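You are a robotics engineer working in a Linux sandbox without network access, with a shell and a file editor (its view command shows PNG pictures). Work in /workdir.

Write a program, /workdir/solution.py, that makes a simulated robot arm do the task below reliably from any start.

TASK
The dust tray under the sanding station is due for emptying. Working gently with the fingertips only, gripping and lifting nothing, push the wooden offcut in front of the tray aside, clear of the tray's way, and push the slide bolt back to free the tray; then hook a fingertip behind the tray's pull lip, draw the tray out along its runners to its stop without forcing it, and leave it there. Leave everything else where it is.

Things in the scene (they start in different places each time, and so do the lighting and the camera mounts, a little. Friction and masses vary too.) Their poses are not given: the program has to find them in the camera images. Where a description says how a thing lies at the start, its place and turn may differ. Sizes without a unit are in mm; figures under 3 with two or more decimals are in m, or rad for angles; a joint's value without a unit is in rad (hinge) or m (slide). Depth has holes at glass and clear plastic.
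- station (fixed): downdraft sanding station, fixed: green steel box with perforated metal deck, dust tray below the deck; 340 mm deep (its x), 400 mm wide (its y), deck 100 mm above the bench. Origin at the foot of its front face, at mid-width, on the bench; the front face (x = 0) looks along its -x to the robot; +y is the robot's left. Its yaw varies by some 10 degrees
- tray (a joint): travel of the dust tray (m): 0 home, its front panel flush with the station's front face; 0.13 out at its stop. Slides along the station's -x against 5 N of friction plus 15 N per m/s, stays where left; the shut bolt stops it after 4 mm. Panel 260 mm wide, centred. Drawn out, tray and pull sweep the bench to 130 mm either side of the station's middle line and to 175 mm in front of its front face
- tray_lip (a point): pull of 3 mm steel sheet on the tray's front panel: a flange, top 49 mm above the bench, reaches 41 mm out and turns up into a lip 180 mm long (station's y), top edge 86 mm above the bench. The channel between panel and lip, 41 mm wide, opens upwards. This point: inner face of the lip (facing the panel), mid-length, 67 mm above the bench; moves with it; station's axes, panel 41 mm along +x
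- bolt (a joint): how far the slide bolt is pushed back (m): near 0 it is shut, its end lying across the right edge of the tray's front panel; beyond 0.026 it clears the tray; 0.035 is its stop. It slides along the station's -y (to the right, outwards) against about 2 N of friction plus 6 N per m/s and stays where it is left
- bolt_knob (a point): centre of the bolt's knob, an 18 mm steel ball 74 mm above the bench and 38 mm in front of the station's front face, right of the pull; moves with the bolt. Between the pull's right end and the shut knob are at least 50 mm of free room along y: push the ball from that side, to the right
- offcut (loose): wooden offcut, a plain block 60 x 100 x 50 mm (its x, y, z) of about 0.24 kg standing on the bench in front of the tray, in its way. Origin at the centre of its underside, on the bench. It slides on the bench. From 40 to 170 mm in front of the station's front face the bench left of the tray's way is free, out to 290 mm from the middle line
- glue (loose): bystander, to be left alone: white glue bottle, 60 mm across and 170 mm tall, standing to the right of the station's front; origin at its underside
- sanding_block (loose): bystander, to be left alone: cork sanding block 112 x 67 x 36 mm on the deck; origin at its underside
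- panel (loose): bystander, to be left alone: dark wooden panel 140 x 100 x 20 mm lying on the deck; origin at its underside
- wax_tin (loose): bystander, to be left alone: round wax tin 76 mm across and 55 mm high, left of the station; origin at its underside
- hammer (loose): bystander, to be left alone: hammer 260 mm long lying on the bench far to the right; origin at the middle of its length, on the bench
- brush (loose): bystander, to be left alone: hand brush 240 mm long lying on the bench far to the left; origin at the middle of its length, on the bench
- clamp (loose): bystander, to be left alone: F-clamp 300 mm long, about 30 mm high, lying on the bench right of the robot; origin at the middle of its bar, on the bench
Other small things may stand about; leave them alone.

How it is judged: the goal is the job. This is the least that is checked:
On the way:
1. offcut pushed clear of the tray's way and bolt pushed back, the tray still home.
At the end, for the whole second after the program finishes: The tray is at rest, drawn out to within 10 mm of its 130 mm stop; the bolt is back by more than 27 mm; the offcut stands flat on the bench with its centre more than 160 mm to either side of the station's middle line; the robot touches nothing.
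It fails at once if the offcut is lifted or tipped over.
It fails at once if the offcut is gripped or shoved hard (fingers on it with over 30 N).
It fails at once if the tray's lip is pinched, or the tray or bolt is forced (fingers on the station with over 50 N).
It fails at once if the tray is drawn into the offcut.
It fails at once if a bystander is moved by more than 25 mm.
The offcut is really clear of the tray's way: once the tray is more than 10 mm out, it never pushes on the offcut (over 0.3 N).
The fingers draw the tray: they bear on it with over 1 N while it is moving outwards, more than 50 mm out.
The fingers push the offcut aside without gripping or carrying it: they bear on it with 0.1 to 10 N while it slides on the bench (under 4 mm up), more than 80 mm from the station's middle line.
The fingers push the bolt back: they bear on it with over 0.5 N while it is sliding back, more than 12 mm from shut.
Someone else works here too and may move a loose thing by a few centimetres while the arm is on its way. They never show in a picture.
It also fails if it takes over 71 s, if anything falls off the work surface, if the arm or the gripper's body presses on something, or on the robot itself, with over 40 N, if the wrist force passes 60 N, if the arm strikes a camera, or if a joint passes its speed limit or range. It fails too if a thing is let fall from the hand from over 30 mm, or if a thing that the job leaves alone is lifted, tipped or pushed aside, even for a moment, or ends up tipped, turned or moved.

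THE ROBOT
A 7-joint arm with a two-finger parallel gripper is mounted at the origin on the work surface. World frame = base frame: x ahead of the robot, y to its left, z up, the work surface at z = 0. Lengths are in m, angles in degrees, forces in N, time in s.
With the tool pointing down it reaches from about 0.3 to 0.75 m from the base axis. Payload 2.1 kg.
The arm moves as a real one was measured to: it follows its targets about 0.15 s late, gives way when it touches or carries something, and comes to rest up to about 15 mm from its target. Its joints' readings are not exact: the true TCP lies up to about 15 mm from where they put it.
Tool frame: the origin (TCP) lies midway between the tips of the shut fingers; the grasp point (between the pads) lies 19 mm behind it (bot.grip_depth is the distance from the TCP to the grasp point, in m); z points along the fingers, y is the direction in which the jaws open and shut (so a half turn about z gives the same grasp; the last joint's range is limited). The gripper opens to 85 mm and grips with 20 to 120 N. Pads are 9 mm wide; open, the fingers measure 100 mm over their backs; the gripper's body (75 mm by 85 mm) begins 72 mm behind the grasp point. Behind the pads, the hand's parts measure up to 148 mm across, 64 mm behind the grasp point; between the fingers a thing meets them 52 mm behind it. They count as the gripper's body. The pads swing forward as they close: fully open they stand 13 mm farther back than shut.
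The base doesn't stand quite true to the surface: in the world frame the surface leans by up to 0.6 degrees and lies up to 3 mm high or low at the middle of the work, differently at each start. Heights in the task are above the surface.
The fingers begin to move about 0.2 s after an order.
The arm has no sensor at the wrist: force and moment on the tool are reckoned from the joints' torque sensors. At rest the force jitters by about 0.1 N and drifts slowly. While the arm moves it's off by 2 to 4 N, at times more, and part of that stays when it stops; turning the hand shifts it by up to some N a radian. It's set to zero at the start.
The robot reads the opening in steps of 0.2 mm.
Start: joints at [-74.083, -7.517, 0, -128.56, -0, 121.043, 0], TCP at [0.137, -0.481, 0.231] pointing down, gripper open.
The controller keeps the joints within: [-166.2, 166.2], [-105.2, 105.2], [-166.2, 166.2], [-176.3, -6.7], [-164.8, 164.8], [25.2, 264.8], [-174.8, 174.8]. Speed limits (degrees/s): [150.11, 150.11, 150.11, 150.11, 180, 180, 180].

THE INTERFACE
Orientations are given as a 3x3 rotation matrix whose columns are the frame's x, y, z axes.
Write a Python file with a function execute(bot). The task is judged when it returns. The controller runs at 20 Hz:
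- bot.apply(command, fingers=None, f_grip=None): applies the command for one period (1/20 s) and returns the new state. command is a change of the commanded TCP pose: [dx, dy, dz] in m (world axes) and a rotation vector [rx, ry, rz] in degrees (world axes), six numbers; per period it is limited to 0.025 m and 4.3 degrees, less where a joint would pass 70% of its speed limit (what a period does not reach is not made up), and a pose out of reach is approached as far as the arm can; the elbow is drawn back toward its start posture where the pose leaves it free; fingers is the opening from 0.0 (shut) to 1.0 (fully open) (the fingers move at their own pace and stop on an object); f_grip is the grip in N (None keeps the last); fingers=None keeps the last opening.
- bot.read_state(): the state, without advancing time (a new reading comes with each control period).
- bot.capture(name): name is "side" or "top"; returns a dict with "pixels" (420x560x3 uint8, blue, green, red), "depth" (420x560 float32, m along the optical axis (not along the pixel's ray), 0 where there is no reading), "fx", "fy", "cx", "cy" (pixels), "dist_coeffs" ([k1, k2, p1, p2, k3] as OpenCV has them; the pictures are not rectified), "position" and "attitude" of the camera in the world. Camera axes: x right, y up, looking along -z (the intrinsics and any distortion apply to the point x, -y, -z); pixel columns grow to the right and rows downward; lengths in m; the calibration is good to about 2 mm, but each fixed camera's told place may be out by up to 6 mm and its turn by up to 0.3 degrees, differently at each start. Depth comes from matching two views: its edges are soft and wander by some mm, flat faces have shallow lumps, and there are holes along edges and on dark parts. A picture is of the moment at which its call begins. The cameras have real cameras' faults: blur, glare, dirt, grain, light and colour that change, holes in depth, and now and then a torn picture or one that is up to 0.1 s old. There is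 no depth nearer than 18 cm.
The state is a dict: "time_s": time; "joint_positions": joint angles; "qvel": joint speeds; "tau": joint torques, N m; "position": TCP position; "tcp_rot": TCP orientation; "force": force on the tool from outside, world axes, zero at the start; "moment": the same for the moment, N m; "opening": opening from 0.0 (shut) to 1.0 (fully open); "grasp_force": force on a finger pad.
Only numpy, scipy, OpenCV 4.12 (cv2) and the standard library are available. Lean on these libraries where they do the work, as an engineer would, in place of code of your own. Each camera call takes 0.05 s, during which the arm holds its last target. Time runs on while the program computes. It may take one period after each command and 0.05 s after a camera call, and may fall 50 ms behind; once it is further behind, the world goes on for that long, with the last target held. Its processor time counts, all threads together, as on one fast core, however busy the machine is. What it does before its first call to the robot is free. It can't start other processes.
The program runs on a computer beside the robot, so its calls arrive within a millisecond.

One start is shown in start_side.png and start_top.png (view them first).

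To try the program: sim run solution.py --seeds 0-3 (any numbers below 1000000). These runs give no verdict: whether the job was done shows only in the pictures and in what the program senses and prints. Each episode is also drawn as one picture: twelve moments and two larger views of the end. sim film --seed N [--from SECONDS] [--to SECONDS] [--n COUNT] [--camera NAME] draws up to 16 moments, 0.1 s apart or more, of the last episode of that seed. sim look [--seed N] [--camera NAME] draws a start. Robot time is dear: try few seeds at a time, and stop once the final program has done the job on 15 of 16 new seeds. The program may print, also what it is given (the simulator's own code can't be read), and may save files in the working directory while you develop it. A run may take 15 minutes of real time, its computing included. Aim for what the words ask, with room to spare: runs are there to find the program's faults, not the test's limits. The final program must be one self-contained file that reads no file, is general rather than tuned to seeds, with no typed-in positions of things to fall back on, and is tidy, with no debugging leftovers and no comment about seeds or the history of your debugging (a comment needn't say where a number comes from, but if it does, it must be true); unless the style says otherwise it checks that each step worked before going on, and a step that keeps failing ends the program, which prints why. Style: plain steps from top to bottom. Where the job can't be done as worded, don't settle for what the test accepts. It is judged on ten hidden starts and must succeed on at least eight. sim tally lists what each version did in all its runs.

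View /workdir/start_side.png

View /workdir/start_top.png

```bash
cd /workdir; ls -la; sim --help; sim run --help; sim film --help; sim look --help; python3 -c "import sys;print(sys.version)"; python3 -c "import matplotlib"; nproc
```

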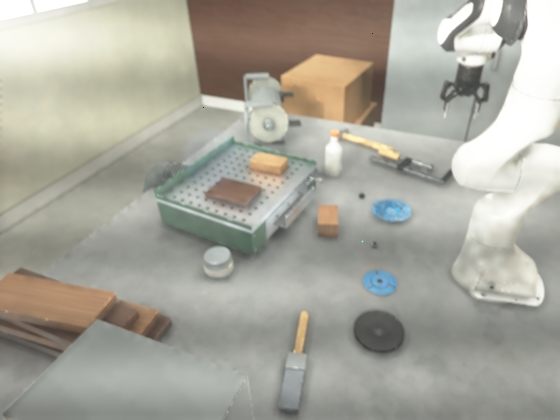

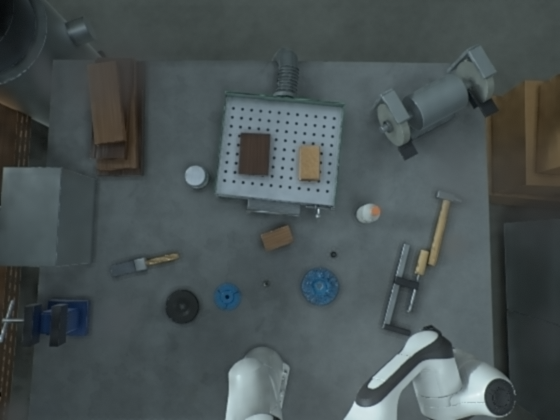

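```text
total 456
drwxr-xr-x  3 agent agent   4096 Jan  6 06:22 .
drwxr-xr-x 23 root  root    4096 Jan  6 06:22 ..
drwxr-xr-x  2 agent agent   4096 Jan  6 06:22 pics
-rw-r--r--  1 agent agent 222967 Jan  1  1970 start_side.png
-rw-r--r--  1 agent agent 228091 Jan  1  1970 start_top.png
usage: sim [-h] {run,look,film,tally} ...

positional arguments:
  {run,look,film,tally}

options:
  -h, --help            show this help message and exit
usage: sim run [-h] [--seeds SEEDS] [--film] program

positional arguments:
  program

options:
  -h, --help     show this help message and exit
  --seeds SEEDS
  --film
usage: sim film [-h] [--seed SEED] [--from START] [--to STOP] [--n N]
                [--camera CAMERA]

options:
  -h, --help       show this help message and exit
  --seed SEED
  --from START
  --to STOP
  --n N
  --camera CAMERA
usage: sim look [-h] [--seed SEED] [--camera CAMERA]

options:
  -h, --help       show this help message and exit
  --seed SEED
  --camera CAMERA
3.13.15 (main, Aug  5 2026, 12:25:43) [GCC 15.3.0]
4
Traceback (most recent call last):
  File "<string>", line 1, in <module>
    import matplotlib
ModuleNotFoundError: No module named 'matplotlib'
```

```bash
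cd /workdir; mkdir -p data; cat > cap.py <<'E'
import pickle, time, os, glob
def execute(bot):
    out={'state':bot.read_state(),'gd':bot.grip_depth,'top':[],'side':[]}
    for i in range(5):
        for n in ('top','side'):
            out[n].append(bot.capture(n))
    k=int(time.time()*1000)
    pickle.dump(out,open(f'/workdir/data/c_{k}_{os.getpid()}.pkl','wb'))
    print(k,out['state'])
    for n in ('top','side'):
        print({a:b for a,b in out[n][0].items() if a not in('pixels','depth')})
E
sim run cap.py --seeds 0-7; ls data pics
```

```text
seed 0: ran (1.8 s)
  peaks (forces smoothed over 0.04 s; joint_speed as a share of its limit): {'wrist_N': 0.05, 'joint_speed': 0.0}
  printed:
    1799216612842 {'time_s': 0.0, 'joint_positions': array([-7.40850831e+01, -7.39294905e+00,  3.13321681e-03, -1.28549653e+02,
           -1.51190965e-05,  1.21049575e+02,  3.08762229e-03]), 'qvel': array([-0.07392513, -0.03587996, -0.06946154,  0.00364666,  0.04055644,
            0.10353978,  0.00465305]), 'tau': array([-5.99853242e-02, -2.68841213e+01, -1.54799664e-01,  2.34223045e+01,
            6.83025391e-01,  2.44841093e+00, -1.10404538e-02]), 'position': array([ 0.13709973, -0.48072119,  0.23032436]), 'tcp_rot': array([[ 2.74209565e-01, -9.61669821e-01, -5.19786656e-04],
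           [-9.61668144e-01, -2.74210058e-01,  1.79606859e-03],
           [-1.86975569e-03,  7.36308170e-06, -9.99998252e-01]]), 'force': array([0., 0., 0.]), 'moment': array([-0.00427795, -0.00276714, -0.00643472]), 'grasp_force': 0.0, 'opening': 1.0000819672131147}
    {'fx': 384.8016666666667, 'fy': 384.8016666666667, 'cx': 279.5, 'cy': 209.5, 'dist_coeffs': array([-0.05,  0.06,  0.  ,  0.  ,  0.  ]), 'position': array([ 0.41983851, -0.08445214,  1.36566569]), 'attitude': array([[-0.00734442,  0.99501856, -0.09941893],
           [-0.99996525, -0.00770004, -0.00319377],
           [-0.00394339,  0.09939202,  0.99504054]])}
    {'fx': 428.05, 'fy': 428.05, 'cx': 306.8, 'cy': 195.23749999999998, 'dist_coeffs': array([0.0271, 0.    , 0.    , 0.    , 0.    ]), 'position': array([0.13266443, 0.91437576, 0.82748371]), 'attitude': array([[-0.91874758,  0.23486235, -0.31739968],
           [-0.39459948, -0.51778407,  0.7590724 ],
           [ 0.01393303,  0.82264168,  0.56838942]])}
seed 1: ran (1.8 s)
  peaks (forces smoothed over 0.04 s; joint_speed as a share of its limit): {'wrist_N': 0.06, 'joint_speed': 0.0}
  printed:
    1799216614771 {'time_s': 0.0, 'joint_positions': array([-7.40830986e+01, -7.39146534e+00,  3.70852606e-04, -1.28551706e+02,
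            5.44397836e-04,  1.21054635e+02, -8.30784931e-04]), 'qvel': array([-0.05222699, -0.05091411,  0.07528235,  0.01878797,  0.0416223 ,
            0.06932343,  0.05955825]), 'tau': array([ 1.98071014e-01, -2.69529440e+01,  1.41620510e-01,  2.34241382e+01,
            7.10593836e-01,  2.45051630e+00, -1.15378862e-02]), 'position': array([ 0.1370983 , -0.48073036,  0.2303027 ]), 'tcp_rot': array([[ 2.74257842e-01, -9.61656065e-01, -4.98461630e-04],
           [-9.61654428e-01, -2.74258295e-01,  1.77450737e-03],
           [-1.84317301e-03, -7.32472655e-06, -9.99998301e-01]]), 'force': array([0., 0., 0.]), 'moment': array([ 0.00634985, -0.01452816,  0.0042983 ]), 'grasp_force': 0.0, 'opening': 1.0000819672131147}
    {'fx': 384.8016666666667, 'fy': 384.8016666666667, 'cx': 279.5, 'cy': 209.5, 'dist_coeffs': array([-0.05,  0.06,  0.  ,  0.  ,  0.  ]), 'position': array([ 0.41356575, -0.06551912,  1.38505982]), 'attitude': array([[-2.01114544e-02,  9.94817695e-01, -9.96658586e-02],
           [-9.99794201e-01, -2.02766184e-02, -6.44386932e-04],
           [-2.66193411e-03,  9.96323879e-02,  9.95020754e-01]])}
    {'fx': 428.05, 'fy': 428.05, 'cx': 306.8, 'cy': 195.23749999999998, 'dist_coeffs': array([0.0271, 0.    , 0.    , 0.    , 0.    ]), 'position': array([0.13900485, 0.93375257, 0.83633972]), 'attitude': array([[-0.92920284,  0.20356823, -0.30845106],
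           [-0.369433  , -0.53437252,  0.76024027],
           [-0.010067  ,  0.82036942,  0.57174529]])}
seed 2: ran (1.8 s)
  peaks (forces smoothed over 0.04 s; joint_speed as a share of its limit): {'wrist_N': 0.05, 'joint_speed': 0.0}
  printed:
    1799216612188 {'time_s': 0.0, 'joint_positions': array([-7.40804375e+01, -7.39097792e+00,  1.63644999e-03, -1.28549805e+02,
           -1.59684107e-03,  1.21056448e+02,  4.84876623e-04]), 'qvel': array([ 0.04965788,  0.00286748,  0.04935054, -0.0976038 ,  0.02962742,
            0.0109316 ,  0.04652584]), 'tau': array([ -0.12054593, -26.8608322 ,  -0.24916591,  23.42827104,
             0.68959501,   2.45201159,  -0.04033082]), 'position': array([ 0.13712955, -0.48074508,  0.23031643]), 'tcp_rot': array([[ 2.74320051e-01, -9.61638312e-01, -5.16654084e-04],
           [-9.61636790e-01, -2.74320536e-01,  1.71075661e-03],
           [-1.78685792e-03,  2.75387347e-05, -9.99998403e-01]]), 'force': array([0., 0., 0.]), 'moment': array([ 0.00159919,  0.00834306, -0.00454395]), 'grasp_force': 0.0, 'opening': 1.0000819672131147}
    {'fx': 384.8016666666667, 'fy': 384.8016666666667, 'cx': 279.5, 'cy': 209.5, 'dist_coeffs': array([-0.05,  0.06,  0.  ,  0.  ,  0.  ]), 'position': array([ 0.41108187, -0.05896031,  1.38868364]), 'attitude': array([[ 0.01453026,  0.99424544, -0.10613614],
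           [-0.99975653,  0.01620903,  0.01497155],
           [ 0.01660576,  0.10589276,  0.99423889]])}
    {'fx': 428.05, 'fy': 428.05, 'cx': 306.8, 'cy': 195.23749999999998, 'dist_coeffs': array([0.0271, 0.    , 0.    , 0.    , 0.    ]), 'position': array([0.12685615, 0.93127295, 0.86106466]), 'attitude': array([[-0.91890914,  0.22601595, -0.32329983],
           [-0.3944657 , -0.52997291,  0.75068337],
           [-0.00167374,  0.8173405 ,  0.5761525 ]])}
seed 3: ran (1.8 s)
  peaks (forces smoothed over 0.04 s; joint_speed as a share of its limit): {'wrist_N': 0.06, 'joint_speed': 0.0}
  printed:
    1799216611586 {'time_s': 0.0, 'joint_positions': array([-7.40823492e+01, -7.39200657e+00, -3.29487375e-04, -1.28550297e+02,
            3.20535672e-03,  1.21053575e+02,  1.11659774e-03]), 'qvel': array([ 0.00429564,  0.07497986, -0.01664811,  0.01299661, -0.00167696,
           -0.03449168, -0.0212816 ]), 'tau': array([-2.67631329e-01, -2.70105662e+01, -4.27980218e-01,  2.33519548e+01,
            6.82727430e-01,  2.45484480e+00, -5.27423965e-03]), 'position': array([ 0.13710993, -0.48073322,  0.23031709]), 'tcp_rot': array([[ 2.74203050e-01, -9.61671712e-01, -4.54425121e-04],
           [-9.61670082e-01, -2.74203422e-01,  1.77089531e-03],
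           [-1.82762484e-03, -4.85778510e-05, -9.99998329e-01]]), 'force': array([0., 0., 0.]), 'moment': array([-0.0042261 , -0.00587504, -0.00898396]), 'grasp_force': 0.0, 'opening': 1.0000819672131147}
    {'fx': 384.8016666666667, 'fy': 384.8016666666667, 'cx': 279.5, 'cy': 209.5, 'dist_coeffs': array([-0.05,  0.06,  0.  ,  0.  ,  0.  ]), 'position': array([ 0.41277266, -0.0701185 ,  1.38676585]), 'attitude': array([[ 0.02344844,  0.995936  , -0.08695778],
           [-0.9996801 ,  0.02253367, -0.01148657],
           [-0.00948041,  0.08719931,  0.99614577]])}
    {'fx': 428.05, 'fy': 428.05, 'cx': 306.8, 'cy': 195.23749999999998, 'dist_coeffs': array([0.0271, 0.    , 0.    , 0.    , 0.    ]), 'position': array([0.10394864, 0.94046599, 0.81621746]), 'attitude': array([[-9.22851635e-01,  2.07785859e-01, -3.24299085e-01],
           [-3.85154819e-01, -4.99592469e-01,  7.75927271e-01],
           [-7.90666429e-04,  8.40971107e-01,  5.41079451e-01]])}
seed 4: ran (1.8 s)
  peaks (forces smoothed over 0.04 s; joint_speed as a share of its limit): {'wrist_N': 0.12, 'joint_speed': 0.0}
  printed:
    1799216648271 {'time_s': 0.0, 'joint_positions': array([-7.40826314e+01, -7.39156840e+00,  1.08724039e-03, -1.28548623e+02,
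            9.68367225e-04,  1.21053417e+02, -3.18386992e-03]), 'qvel': array([-0.01588279, -0.04834412, -0.0357518 ,  0.00636644,  0.01711655,
           -0.00949283,  0.01297057]), 'tau': array([  0.15215932, -27.04859947,   0.04845908,  23.381881  ,
             0.67903742,   2.47386927,  -0.0468269 ]), 'position': array([ 0.13711412, -0.48074331,  0.23032642]), 'tcp_rot': array([[ 2.74313446e-01, -9.61640213e-01, -4.84527895e-04],
           [-9.61638634e-01, -2.74313874e-01,  1.74276273e-03],
           [-1.80882344e-03, -1.21225060e-05, -9.99998364e-01]]), 'force': array([0., 0., 0.]), 'moment': array([ 0.01668696, -0.01198527,  0.01791989]), 'grasp_force': 0.0, 'opening': 1.0000819672131147}
    {'fx': 384.8016666666667, 'fy': 384.8016666666667, 'cx': 279.5, 'cy': 209.5, 'dist_coeffs': array([-0.05,  0.06,  0.  ,  0.  ,  0.  ]), 'position': array([ 0.41131805, -0.07692951,  1.3912703 ]), 'attitude': array([[ 0.01193267,  0.99443254, -0.10469736],
           [-0.99986724,  0.01070449, -0.01228494],
           [-0.01109581,  0.10483005,  0.99442825]])}
    {'fx': 428.05, 'fy': 428.05, 'cx': 306.8, 'cy': 195.23749999999998, 'dist_coeffs': array([0.0271, 0.    , 0.    , 0.    , 0.    ]), 'position': array([0.15272293, 0.90765289, 0.85176638]), 'attitude': array([[-0.93320727,  0.21715216, -0.2863025 ],
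           [-0.35917264, -0.53947894,  0.7615494 ],
           [ 0.01091793,  0.81351546,  0.58144079]])}
seed 5: ran (1.8 s)
  peaks (forces smoothed over 0.04 s; joint_speed as a share of its limit): {'wrist_N': 0.05, 'joint_speed': 0.0}
  printed:
    1799216646571 {'time_s': 0.0, 'joint_positions': array([-7.40822017e+01, -7.39281312e+00,  5.66173210e-04, -1.28552956e+02,
            1.33450658e-03,  1.21051318e+02, -3.77948778e-03]), 'qvel': array([-0.04066822, -0.07705373,  0.03290962, -0.00784245,  0.03575381,
           -0.09273022, -0.02810444]), 'tau': array([-6.34859358e-02, -2.68330792e+01, -1.80403446e-01,  2.34084123e+01,
            6.73315697e-01,  2.44972904e+00, -1.13657944e-04]), 'position': array([ 0.13710356, -0.48070371,  0.23029939]), 'tcp_rot': array([[ 2.74318767e-01, -9.61638685e-01, -5.02964002e-04],
           [-9.61636941e-01, -2.74319228e-01,  1.83164177e-03],
           [-1.89935028e-03, -1.87849480e-05, -9.99998196e-01]]), 'force': array([0., 0., 0.]), 'moment': array([-0.00141024,  0.00377477,  0.00605099]), 'grasp_force': 0.0, 'opening': 1.0000819672131147}
    {'fx': 384.8016666666667, 'fy': 384.8016666666667, 'cx': 279.5, 'cy': 209.5, 'dist_coeffs': array([-0.05,  0.06,  0.  ,  0.  ,  0.  ]), 'position': array([ 0.41230392, -0.06624851,  1.37438144]), 'attitude': array([[-0.01617185,  0.99532658, -0.09520221],
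           [-0.99984744, -0.01546944,  0.00811158],
           [ 0.00660094,  0.09531886,  0.99542491]])}
    {'fx': 428.05, 'fy': 428.05, 'cx': 306.8, 'cy': 195.23749999999998, 'dist_coeffs': array([0.0271, 0.    , 0.    , 0.    , 0.    ]), 'position': array([0.11527215, 0.92274197, 0.84687967]), 'attitude': array([[-0.92673475,  0.19124635, -0.32339997],
           [-0.37478417, -0.53114777,  0.75988083],
           [-0.02644874,  0.82541316,  0.5639092 ]])}
seed 6: ran (1.8 s)
  peaks (forces smoothed over 0.04 s; joint_speed as a share of its limit): {'wrist_N': 0.08, 'joint_speed': 0.0}
  printed:
    1799216648184 {'time_s': 0.0, 'joint_positions': array([-7.40852485e+01, -7.39364853e+00,  4.99582214e-04, -1.28550940e+02,
           -2.26762931e-03,  1.21055944e+02, -3.51975921e-04]), 'qvel': array([ 0.00394085, -0.04248971, -0.02073967,  0.02107232,  0.01848454,
           -0.03201049, -0.00628623]), 'tau': array([  0.17881326, -26.90501148,   0.07627825,  23.41249699,
             0.66387179,   2.46000572,  -0.03050258]), 'position': array([ 0.13707589, -0.48075384,  0.23032988]), 'tcp_rot': array([[ 2.74240248e-01, -9.61661072e-01, -5.18730032e-04],
           [-9.61659585e-01, -2.74240736e-01,  1.69144386e-03],
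           [-1.76885262e-03,  3.49797252e-05, -9.99998435e-01]]), 'force': array([0., 0., 0.]), 'moment': array([0.00734133, 0.00267159, 0.00340496]), 'grasp_force': 0.0, 'opening': 1.0000819672131147}
    {'fx': 384.8016666666667, 'fy': 384.8016666666667, 'cx': 279.5, 'cy': 209.5, 'dist_coeffs': array([-0.05,  0.06,  0.  ,  0.  ,  0.  ]), 'position': array([ 0.44904544, -0.08283186,  1.38062928]), 'attitude': array([[ 1.27262265e-02,  9.96851011e-01, -7.82694430e-02],
           [-9.99918297e-01,  1.27812165e-02,  2.01634355e-04],
           [ 1.20137810e-03,  7.82604821e-02,  9.96932221e-01]])}
    {'fx': 428.05, 'fy': 428.05, 'cx': 306.8, 'cy': 195.23749999999998, 'dist_coeffs': array([0.0271, 0.    , 0.    , 0.    , 0.    ]), 'position': array([0.13863634, 0.91807308, 0.83951701]), 'attitude': array([[-0.92400218,  0.23322649, -0.30302702],
           [-0.38149917, -0.50828442,  0.77207858],
           [ 0.02604526,  0.82900685,  0.55863162]])}
seed 7: ran (1.8 s)
  peaks (forces smoothed over 0.04 s; joint_speed as a share of its limit): {'wrist_N': 0.08, 'joint_speed': 0.0}
  printed:
    1799216652014 {'time_s': 0.0, 'joint_positions': array([-7.40845469e+01, -7.39086827e+00,  7.79118913e-05, -1.28553819e+02,
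            9.82331158e-04,  1.21051858e+02, -4.63977903e-04]), 'qvel': array([ 0.00511016, -0.01722896,  0.05940841, -0.06187801,  0.04601201,
            0.01148551, -0.01817538]), 'tau': array([-1.47810959e-01, -2.68704379e+01, -3.58307631e-01,  2.34607037e+01,
            6.73058817e-01,  2.42183926e+00, -8.95947569e-03]), 'position': array([ 0.13707674, -0.48070398,  0.23027634]), 'tcp_rot': array([[ 2.74218662e-01, -9.61667228e-01, -5.17736501e-04],
           [-9.61665413e-01, -2.74219151e-01,  1.86858526e-03],
           [-1.93893047e-03, -1.45116635e-05, -9.99998120e-01]]), 'force': array([0., 0., 0.]), 'moment': array([-0.00896136,  0.00600129,  0.01625788]), 'grasp_force': 0.0, 'opening': 1.0000819672131147}
    {'fx': 384.8016666666667, 'fy': 384.8016666666667, 'cx': 279.5, 'cy': 209.5, 'dist_coeffs': array([-0.05,  0.06,  0.  ,  0.  ,  0.  ]), 'position': array([ 0.3924822 , -0.08681755,  1.36874229]), 'attitude': array([[ 0.02983669,  0.99283669, -0.11569386],
           [-0.99936381,  0.02736804, -0.02286824],
           [-0.01953812,  0.11630257,  0.99302164]])}
    {'fx': 428.05, 'fy': 428.05, 'cx': 306.8, 'cy': 195.23749999999998, 'dist_coeffs': array([0.0271, 0.    , 0.    , 0.    , 0.    ]), 'position': array([0.11013259, 0.90785651, 0.8470473 ]), 'attitude': array([[-0.9251992 ,  0.19981818, -0.32261298],
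           [-0.37821702, -0.55489652,  0.74097351],
           [-0.03095684,  0.80756582,  0.58896445]])}
8 run
data:
c_1799216611586_896.pkl
c_1799216612188_893.pkl
c_1799216612842_889.pkl
c_1799216614771_891.pkl
c_1799216646571_2983.pkl
c_1799216648184_2986.pkl
c_1799216648271_2980.pkl
c_1799216652014_2989.pkl

pics:
```

```bash
cd /workdir; cat > lib.py <<'E'
import pickle,glob,numpy as np,cv2
def load(): return [pickle.load(open(f,'rb')) for f in sorted(glob.glob('data/c_*.pkl'))]
def cloud(c,depth=None):
    d=c['depth'] if depth is None else depth
    K=np.array([[c['fx'],0,c['cx']],[0,c['fy'],c['cy']],[0,0,1]])
    v,u=np.mgrid[:420,:560]
    n=cv2.undistortPoints(np.stack([u,v],-1).reshape(-1,1,2).astype(np.float64),K,c['dist_coeffs']).reshape(420,560,2)
    p=np.stack([n[...,0]*d,-n[...,1]*d,-d],-1)@c['attitude'].T+c['position']
    p[d==0]=np.nan
    return p
def col(z,lo,hi):
    im=cv2.applyColorMap((np.clip((np.nan_to_num(z)-lo)/(hi-lo),0,1)*255).astype(np.uint8),cv2.COLORMAP_TURBO);im[np.isnan(z)]=0;return im
E
cat > v.py <<'E'
from lib import *
D=load()
rows=[]
for d in D:
    c=d['top'][0]; p=cloud(c)
    rows.append(np.vstack([cv2.resize(a[60:320,160:400],None,fx=2,fy=2,interpolation=cv2.INTER_NEAREST) for a in (c['pixels'],col(p[...,2],-.01,.13))]))
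cv2.imwrite('a.png',np.hstack(rows[:4]));cv2.imwrite('b.png',np.hstack(rows[4:]))
rows=[]
for d in D[:4]:
    c=d['side'][0]; p=cloud(c)
    rows.append(np.vstack([cv2.resize(a[110:300,160:400],None,fx=2,fy=2,interpolation=cv2.INTER_NEAREST) for a in (c['pixels'],col(p[...,2],-.01,.13))]))
cv2.imwrite('c.png',np.hstack(rows))
print(D[0]['gd'])
E
python3 v.py
```

View /workdir/a.png

View /workdir/b.png

View /workdir/c.png

```text
0.0187
```

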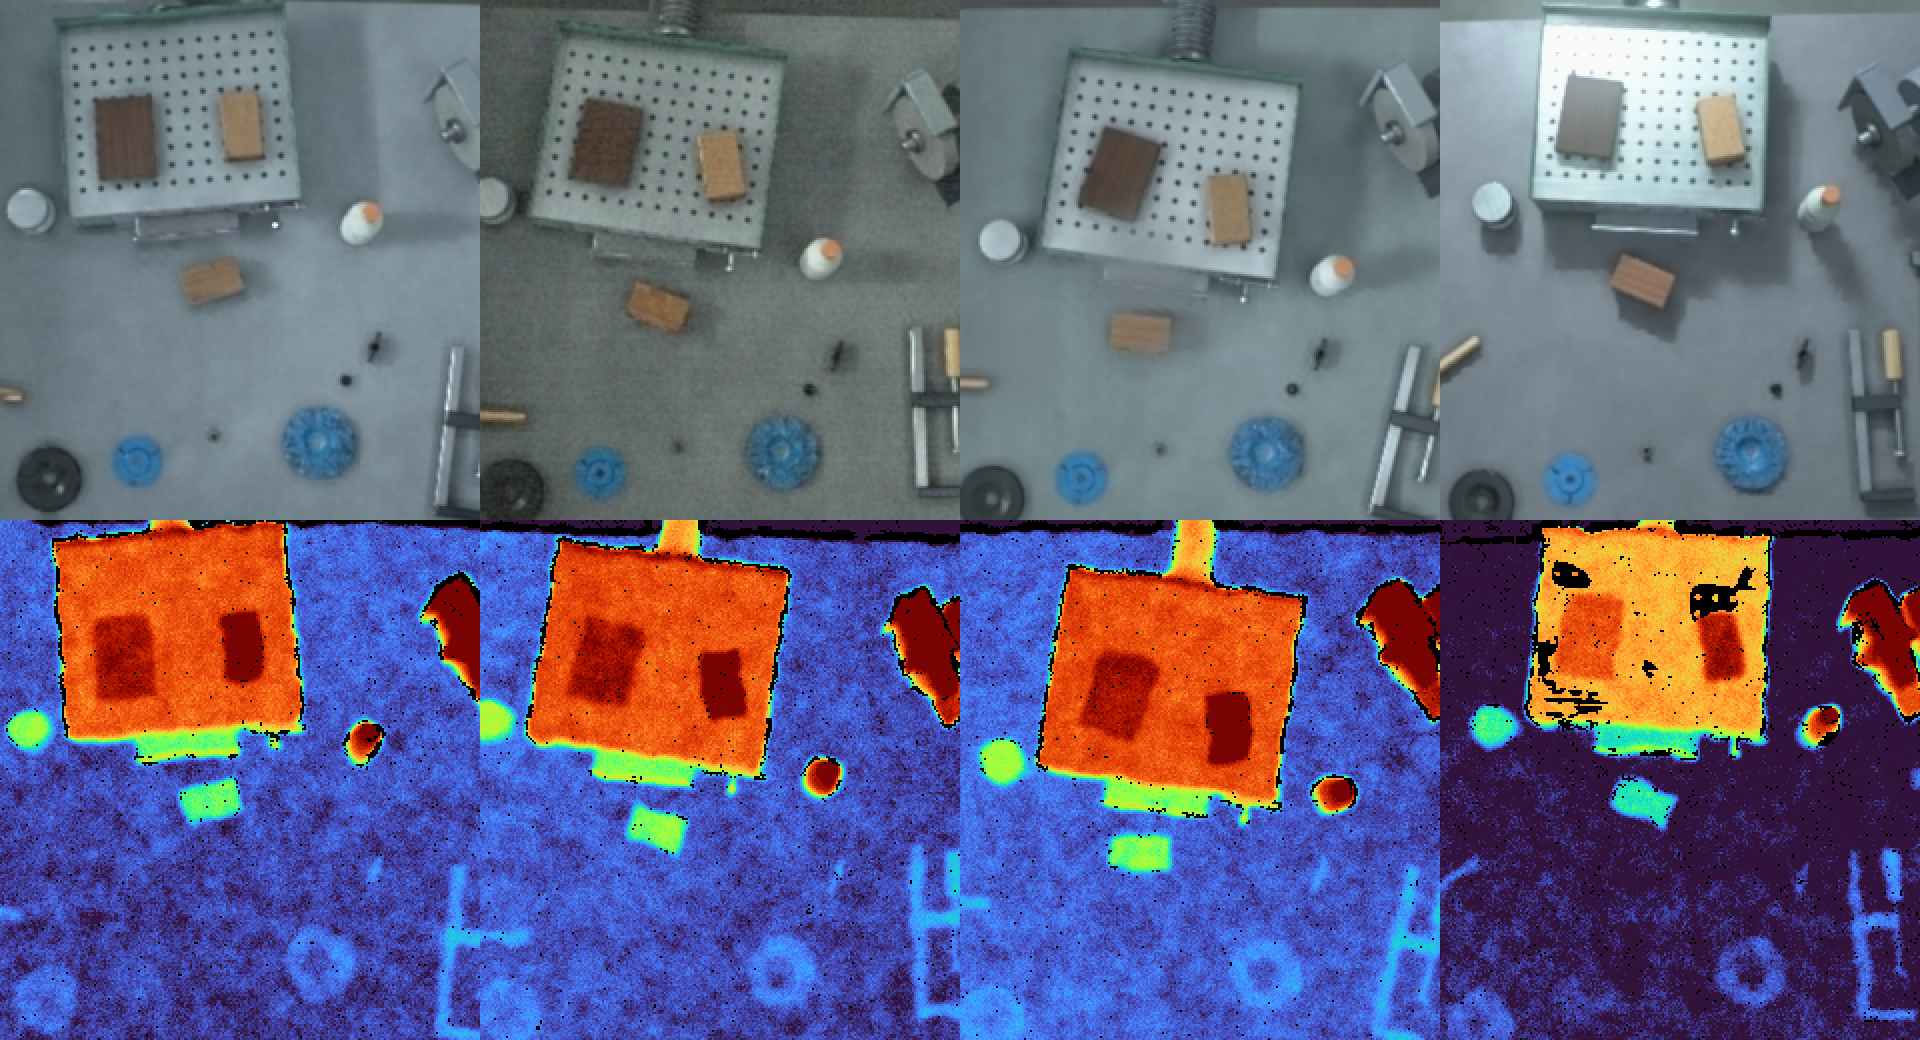

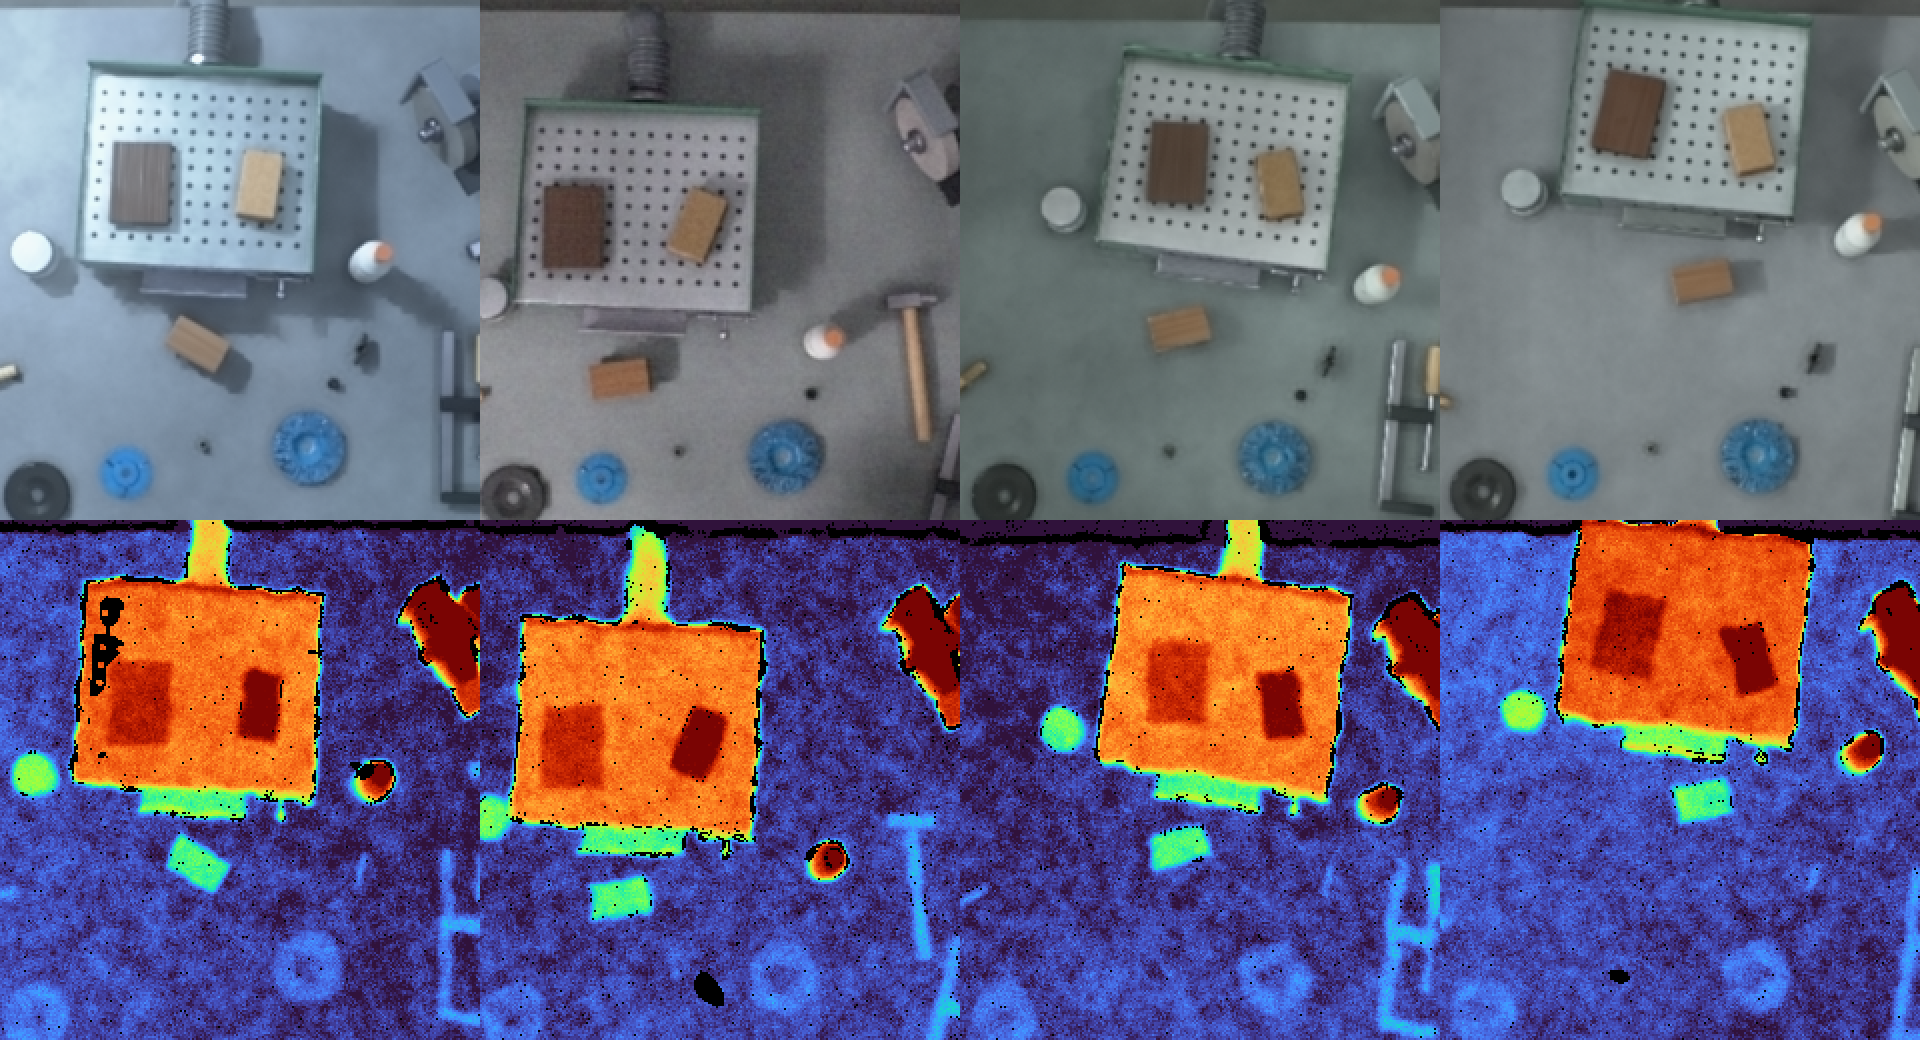

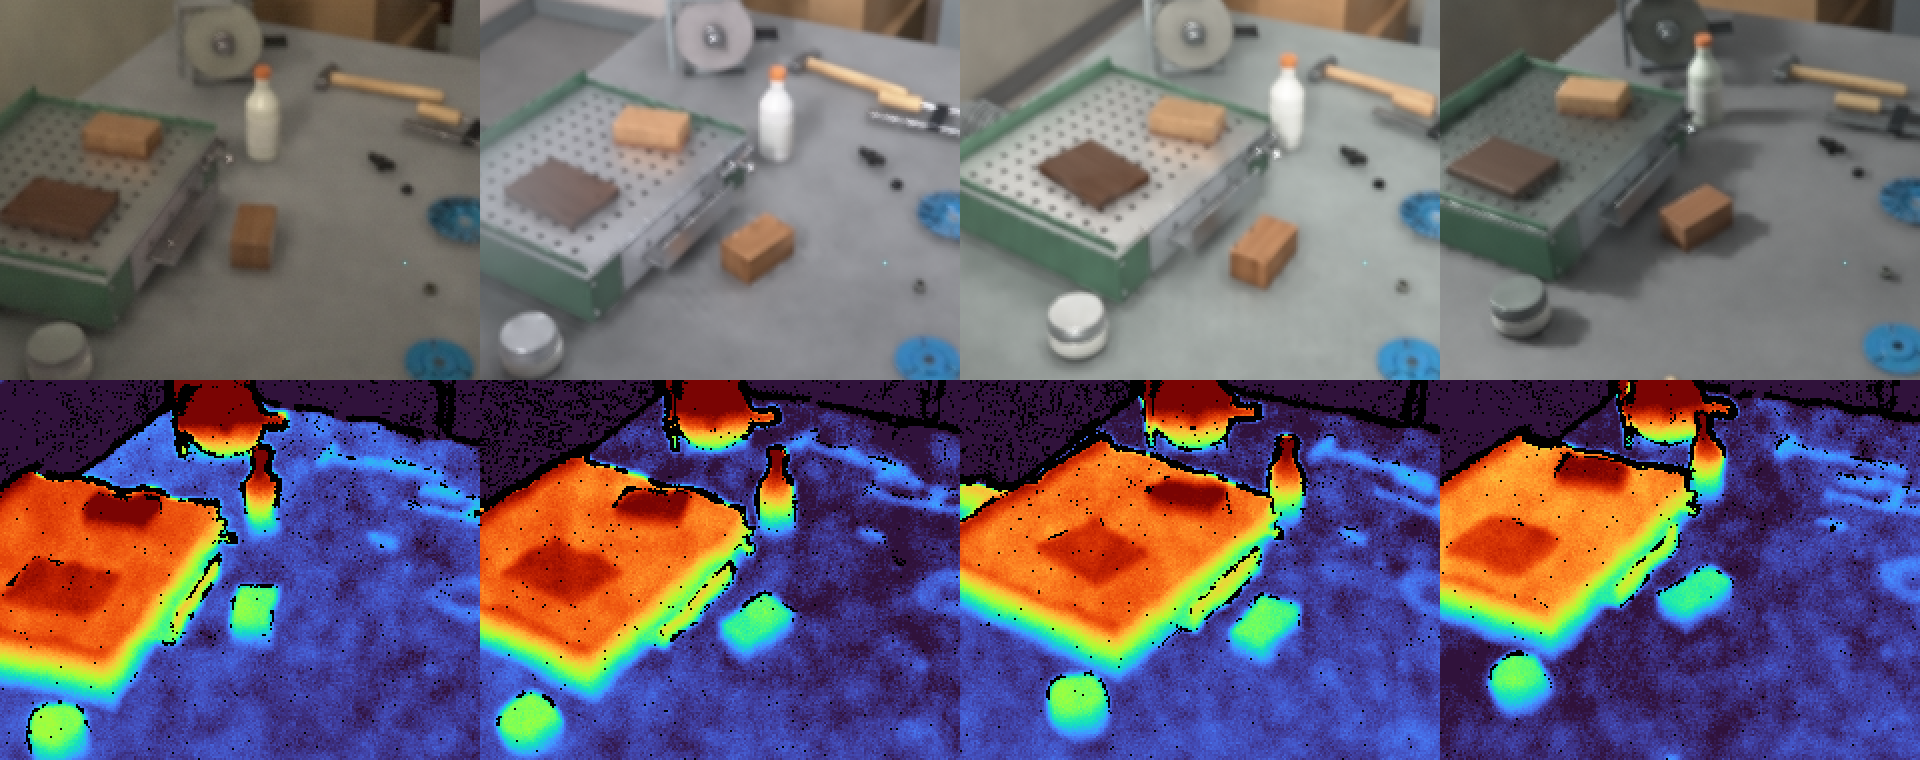

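```bash
cd /workdir; cat > per.py <<'E'
from lib import *
import warnings; warnings.simplefilter('ignore')
from scipy import ndimage as ni
def level(frames):
    c=frames[0]
    d=np.stack([f['depth'] for f in frames]).astype(float); d[d==0]=np.nan
    d=np.nan_to_num(np.nanmedian(d,0))
    p=cloud(c,d)
    q=p[(p[...,0]>.2)&(p[...,0]<.85)&(abs(p[...,1])<.5)&(abs(p[...,2])<.03)]
    z0=np.median(q[:,2]); cam=c['position']
    s=cam[2]/(cam[2]-z0)
    p=cam+(p-cam)*s; q=cam+(q-cam)*s
    A=np.c_[q[:,:2],np.ones(len(q))]; k=abs(q[:,2])<.01
    for i in range(3):
        w=np.linalg.lstsq(A[k],q[k,2],rcond=None)[0]; r=q[:,2]-A@w; k=abs(r)<.006
    p[...,2]-=p[...,0]*w[0]+p[...,1]*w[1]+w[2]
    return p,s,w,r[k].std()
def station(p):
    m=((p[...,2]>.088)&(p[...,2]<.15)).astype(np.uint8)
    m=cv2.morphologyEx(m,cv2.MORPH_CLOSE,np.ones((3,3),np.uint8))
    m=ni.binary_fill_holes(m).astype(np.uint8)
    m=cv2.morphologyEx(m,cv2.MORPH_OPEN,np.ones((9,9),np.uint8))
    n,l,st,_=cv2.connectedComponentsWithStats(m)
    k=1+np.argmax(st[1:,4]); q=p[(l==k)&(p[...,2]>.088)]
    (cx,cy),(a,b),an=cv2.minAreaRect(q[:,:2].astype(np.float32))
    yaw=np.radians((an+45)%90-45)
    R=np.array([[np.cos(yaw),-np.sin(yaw)],[np.sin(yaw),np.cos(yaw)]])
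    return np.array([cx,cy])-R[:,0]*.17,yaw,R,(a,b)
if __name__=='__main__':
  D=load(); rows=[]
  for d in D:
    p,s,w,sd=level(d['top']); ps,s2,w2,sd2=level(d['side'])
    o,yaw,R,sz=station(p)
    print(np.round(o,3),np.degrees(yaw).round(1),np.round(sz,3),round(s,4),w.round(4),round(sd,4),round(s2,4),w2.round(4),round(sd2,4))
    ims=[]
    for P,name in((p,'top'),(ps,'side')):
        q=P[~np.isnan(P[...,2])]; xy=(q[:,:2]-o)@R
        order=np.argsort(q[:,2]); q=q[order]; xy=xy[order]
        Z=np.full((300,700),np.nan)
        for du in (-1,0,1):
          for dv in (-1,0,1):
            r=np.round(80-xy[:,0]*1000).astype(int)+du; c=np.round(350-xy[:,1]*1000).astype(int)+dv
            k=(r>=0)&(r<300)&(c>=0)&(c<700); Z[r[k],c[k]]=np.fmax(Z[r[k],c[k]],q[k,2])
        im=col(Z,-.01,.13)
        for x in (0,-44,-170): cv2.line(im,(0,80-x),(700,80-x),(255,255,255))
        for y in (200,90,-90,-200,-150): cv2.line(im,(350-y,0),(350-y,300),(255,255,255))
        ims.append(im)
    c=d['top'][0]
    r,cc=np.mgrid[:300,:700]; W=np.c_[np.stack([(80-r.ravel())/1e3,(350-cc.ravel())/1e3],1)@R.T+o,np.full(r.size,.074)]
    L=(W-c['position'])@c['attitude']*[1,-1,-1]
    uv=cv2.projectPoints(L,np.zeros(3),np.zeros(3),np.array([[c['fx'],0,c['cx']],[0,c['fy'],c['cy']],[0,0,1]]),c['dist_coeffs'])[0].reshape(300,700,2).astype(np.float32)
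    ims.append(cv2.remap(np.median([f['pixels'] for f in d['top']],0).astype(np.uint8),uv[...,0],uv[...,1],cv2.INTER_CUBIC))
    rows.append(np.hstack(ims))
  cv2.imwrite('a.png',np.vstack(rows[:4]));cv2.imwrite('b.png',np.vstack(rows[4:]))
  a,b=D[0]['top'][0]['depth'],D[0]['top'][1]['depth']; k=(a>0)&(b>0); e=(a-b)*k; print(np.median(abs(e[k])),np.median(abs(cv2.blur(e,(9,9)))))
E
python3 per.py
```

View /workdir/a.png

View /workdir/b.png

```text
[0.693 0.045] 5.7 [0.374 0.404] 1.0006 [ 0.0089 -0.0019 -0.0046] 0.0025 0.9985 [ 0.0097 -0.0026 -0.0043] 0.0021
[0.678 0.055] -7.7 [0.406 0.374] 1.0024 [ 0.005   0.0078 -0.0028] 0.0025 0.999 [ 0.0048  0.0094 -0.0048] 0.0021
[ 0.627 -0.01 ] -8.3 [0.405 0.382] 1.0042 [-0.0017  0.0068  0.0003] 0.0025 1.0021 [-0.0062  0.0075  0.0006] 0.002
[ 0.723 -0.008] -4.5 [0.4   0.372] 0.9929 [-0.0106  0.0052  0.0045] 0.0025 0.9961 [-0.0128 -0.0015  0.0055] 0.0021
[0.609 0.   ] -3.7 [0.402 0.374] 0.9994 [-0.0017  0.0092  0.0001] 0.0025 1.0019 [ 0.0008  0.0106 -0.0033] 0.0022
[0.554 0.066] -1.9 [0.408 0.37 ] 0.9987 [-0.008  -0.0021  0.0033] 0.0024 1.0035 [-0.004   0.0004  0.0013] 0.0021
[ 0.64  -0.082] -6.9 [0.402 0.377] 0.9984 [-0.0085 -0.0024  0.0036] 0.0026 0.9989 [-0.0092  0.0005  0.0037] 0.0021
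[ 0.718 -0.046] -3.5 [0.405 0.378] 1.001 [ 0.0075  0.0069 -0.0041] 0.0024 1.0041 [ 0.0045  0.0079 -0.004 ] 0.0021
0.0039398074 0.001556267
```

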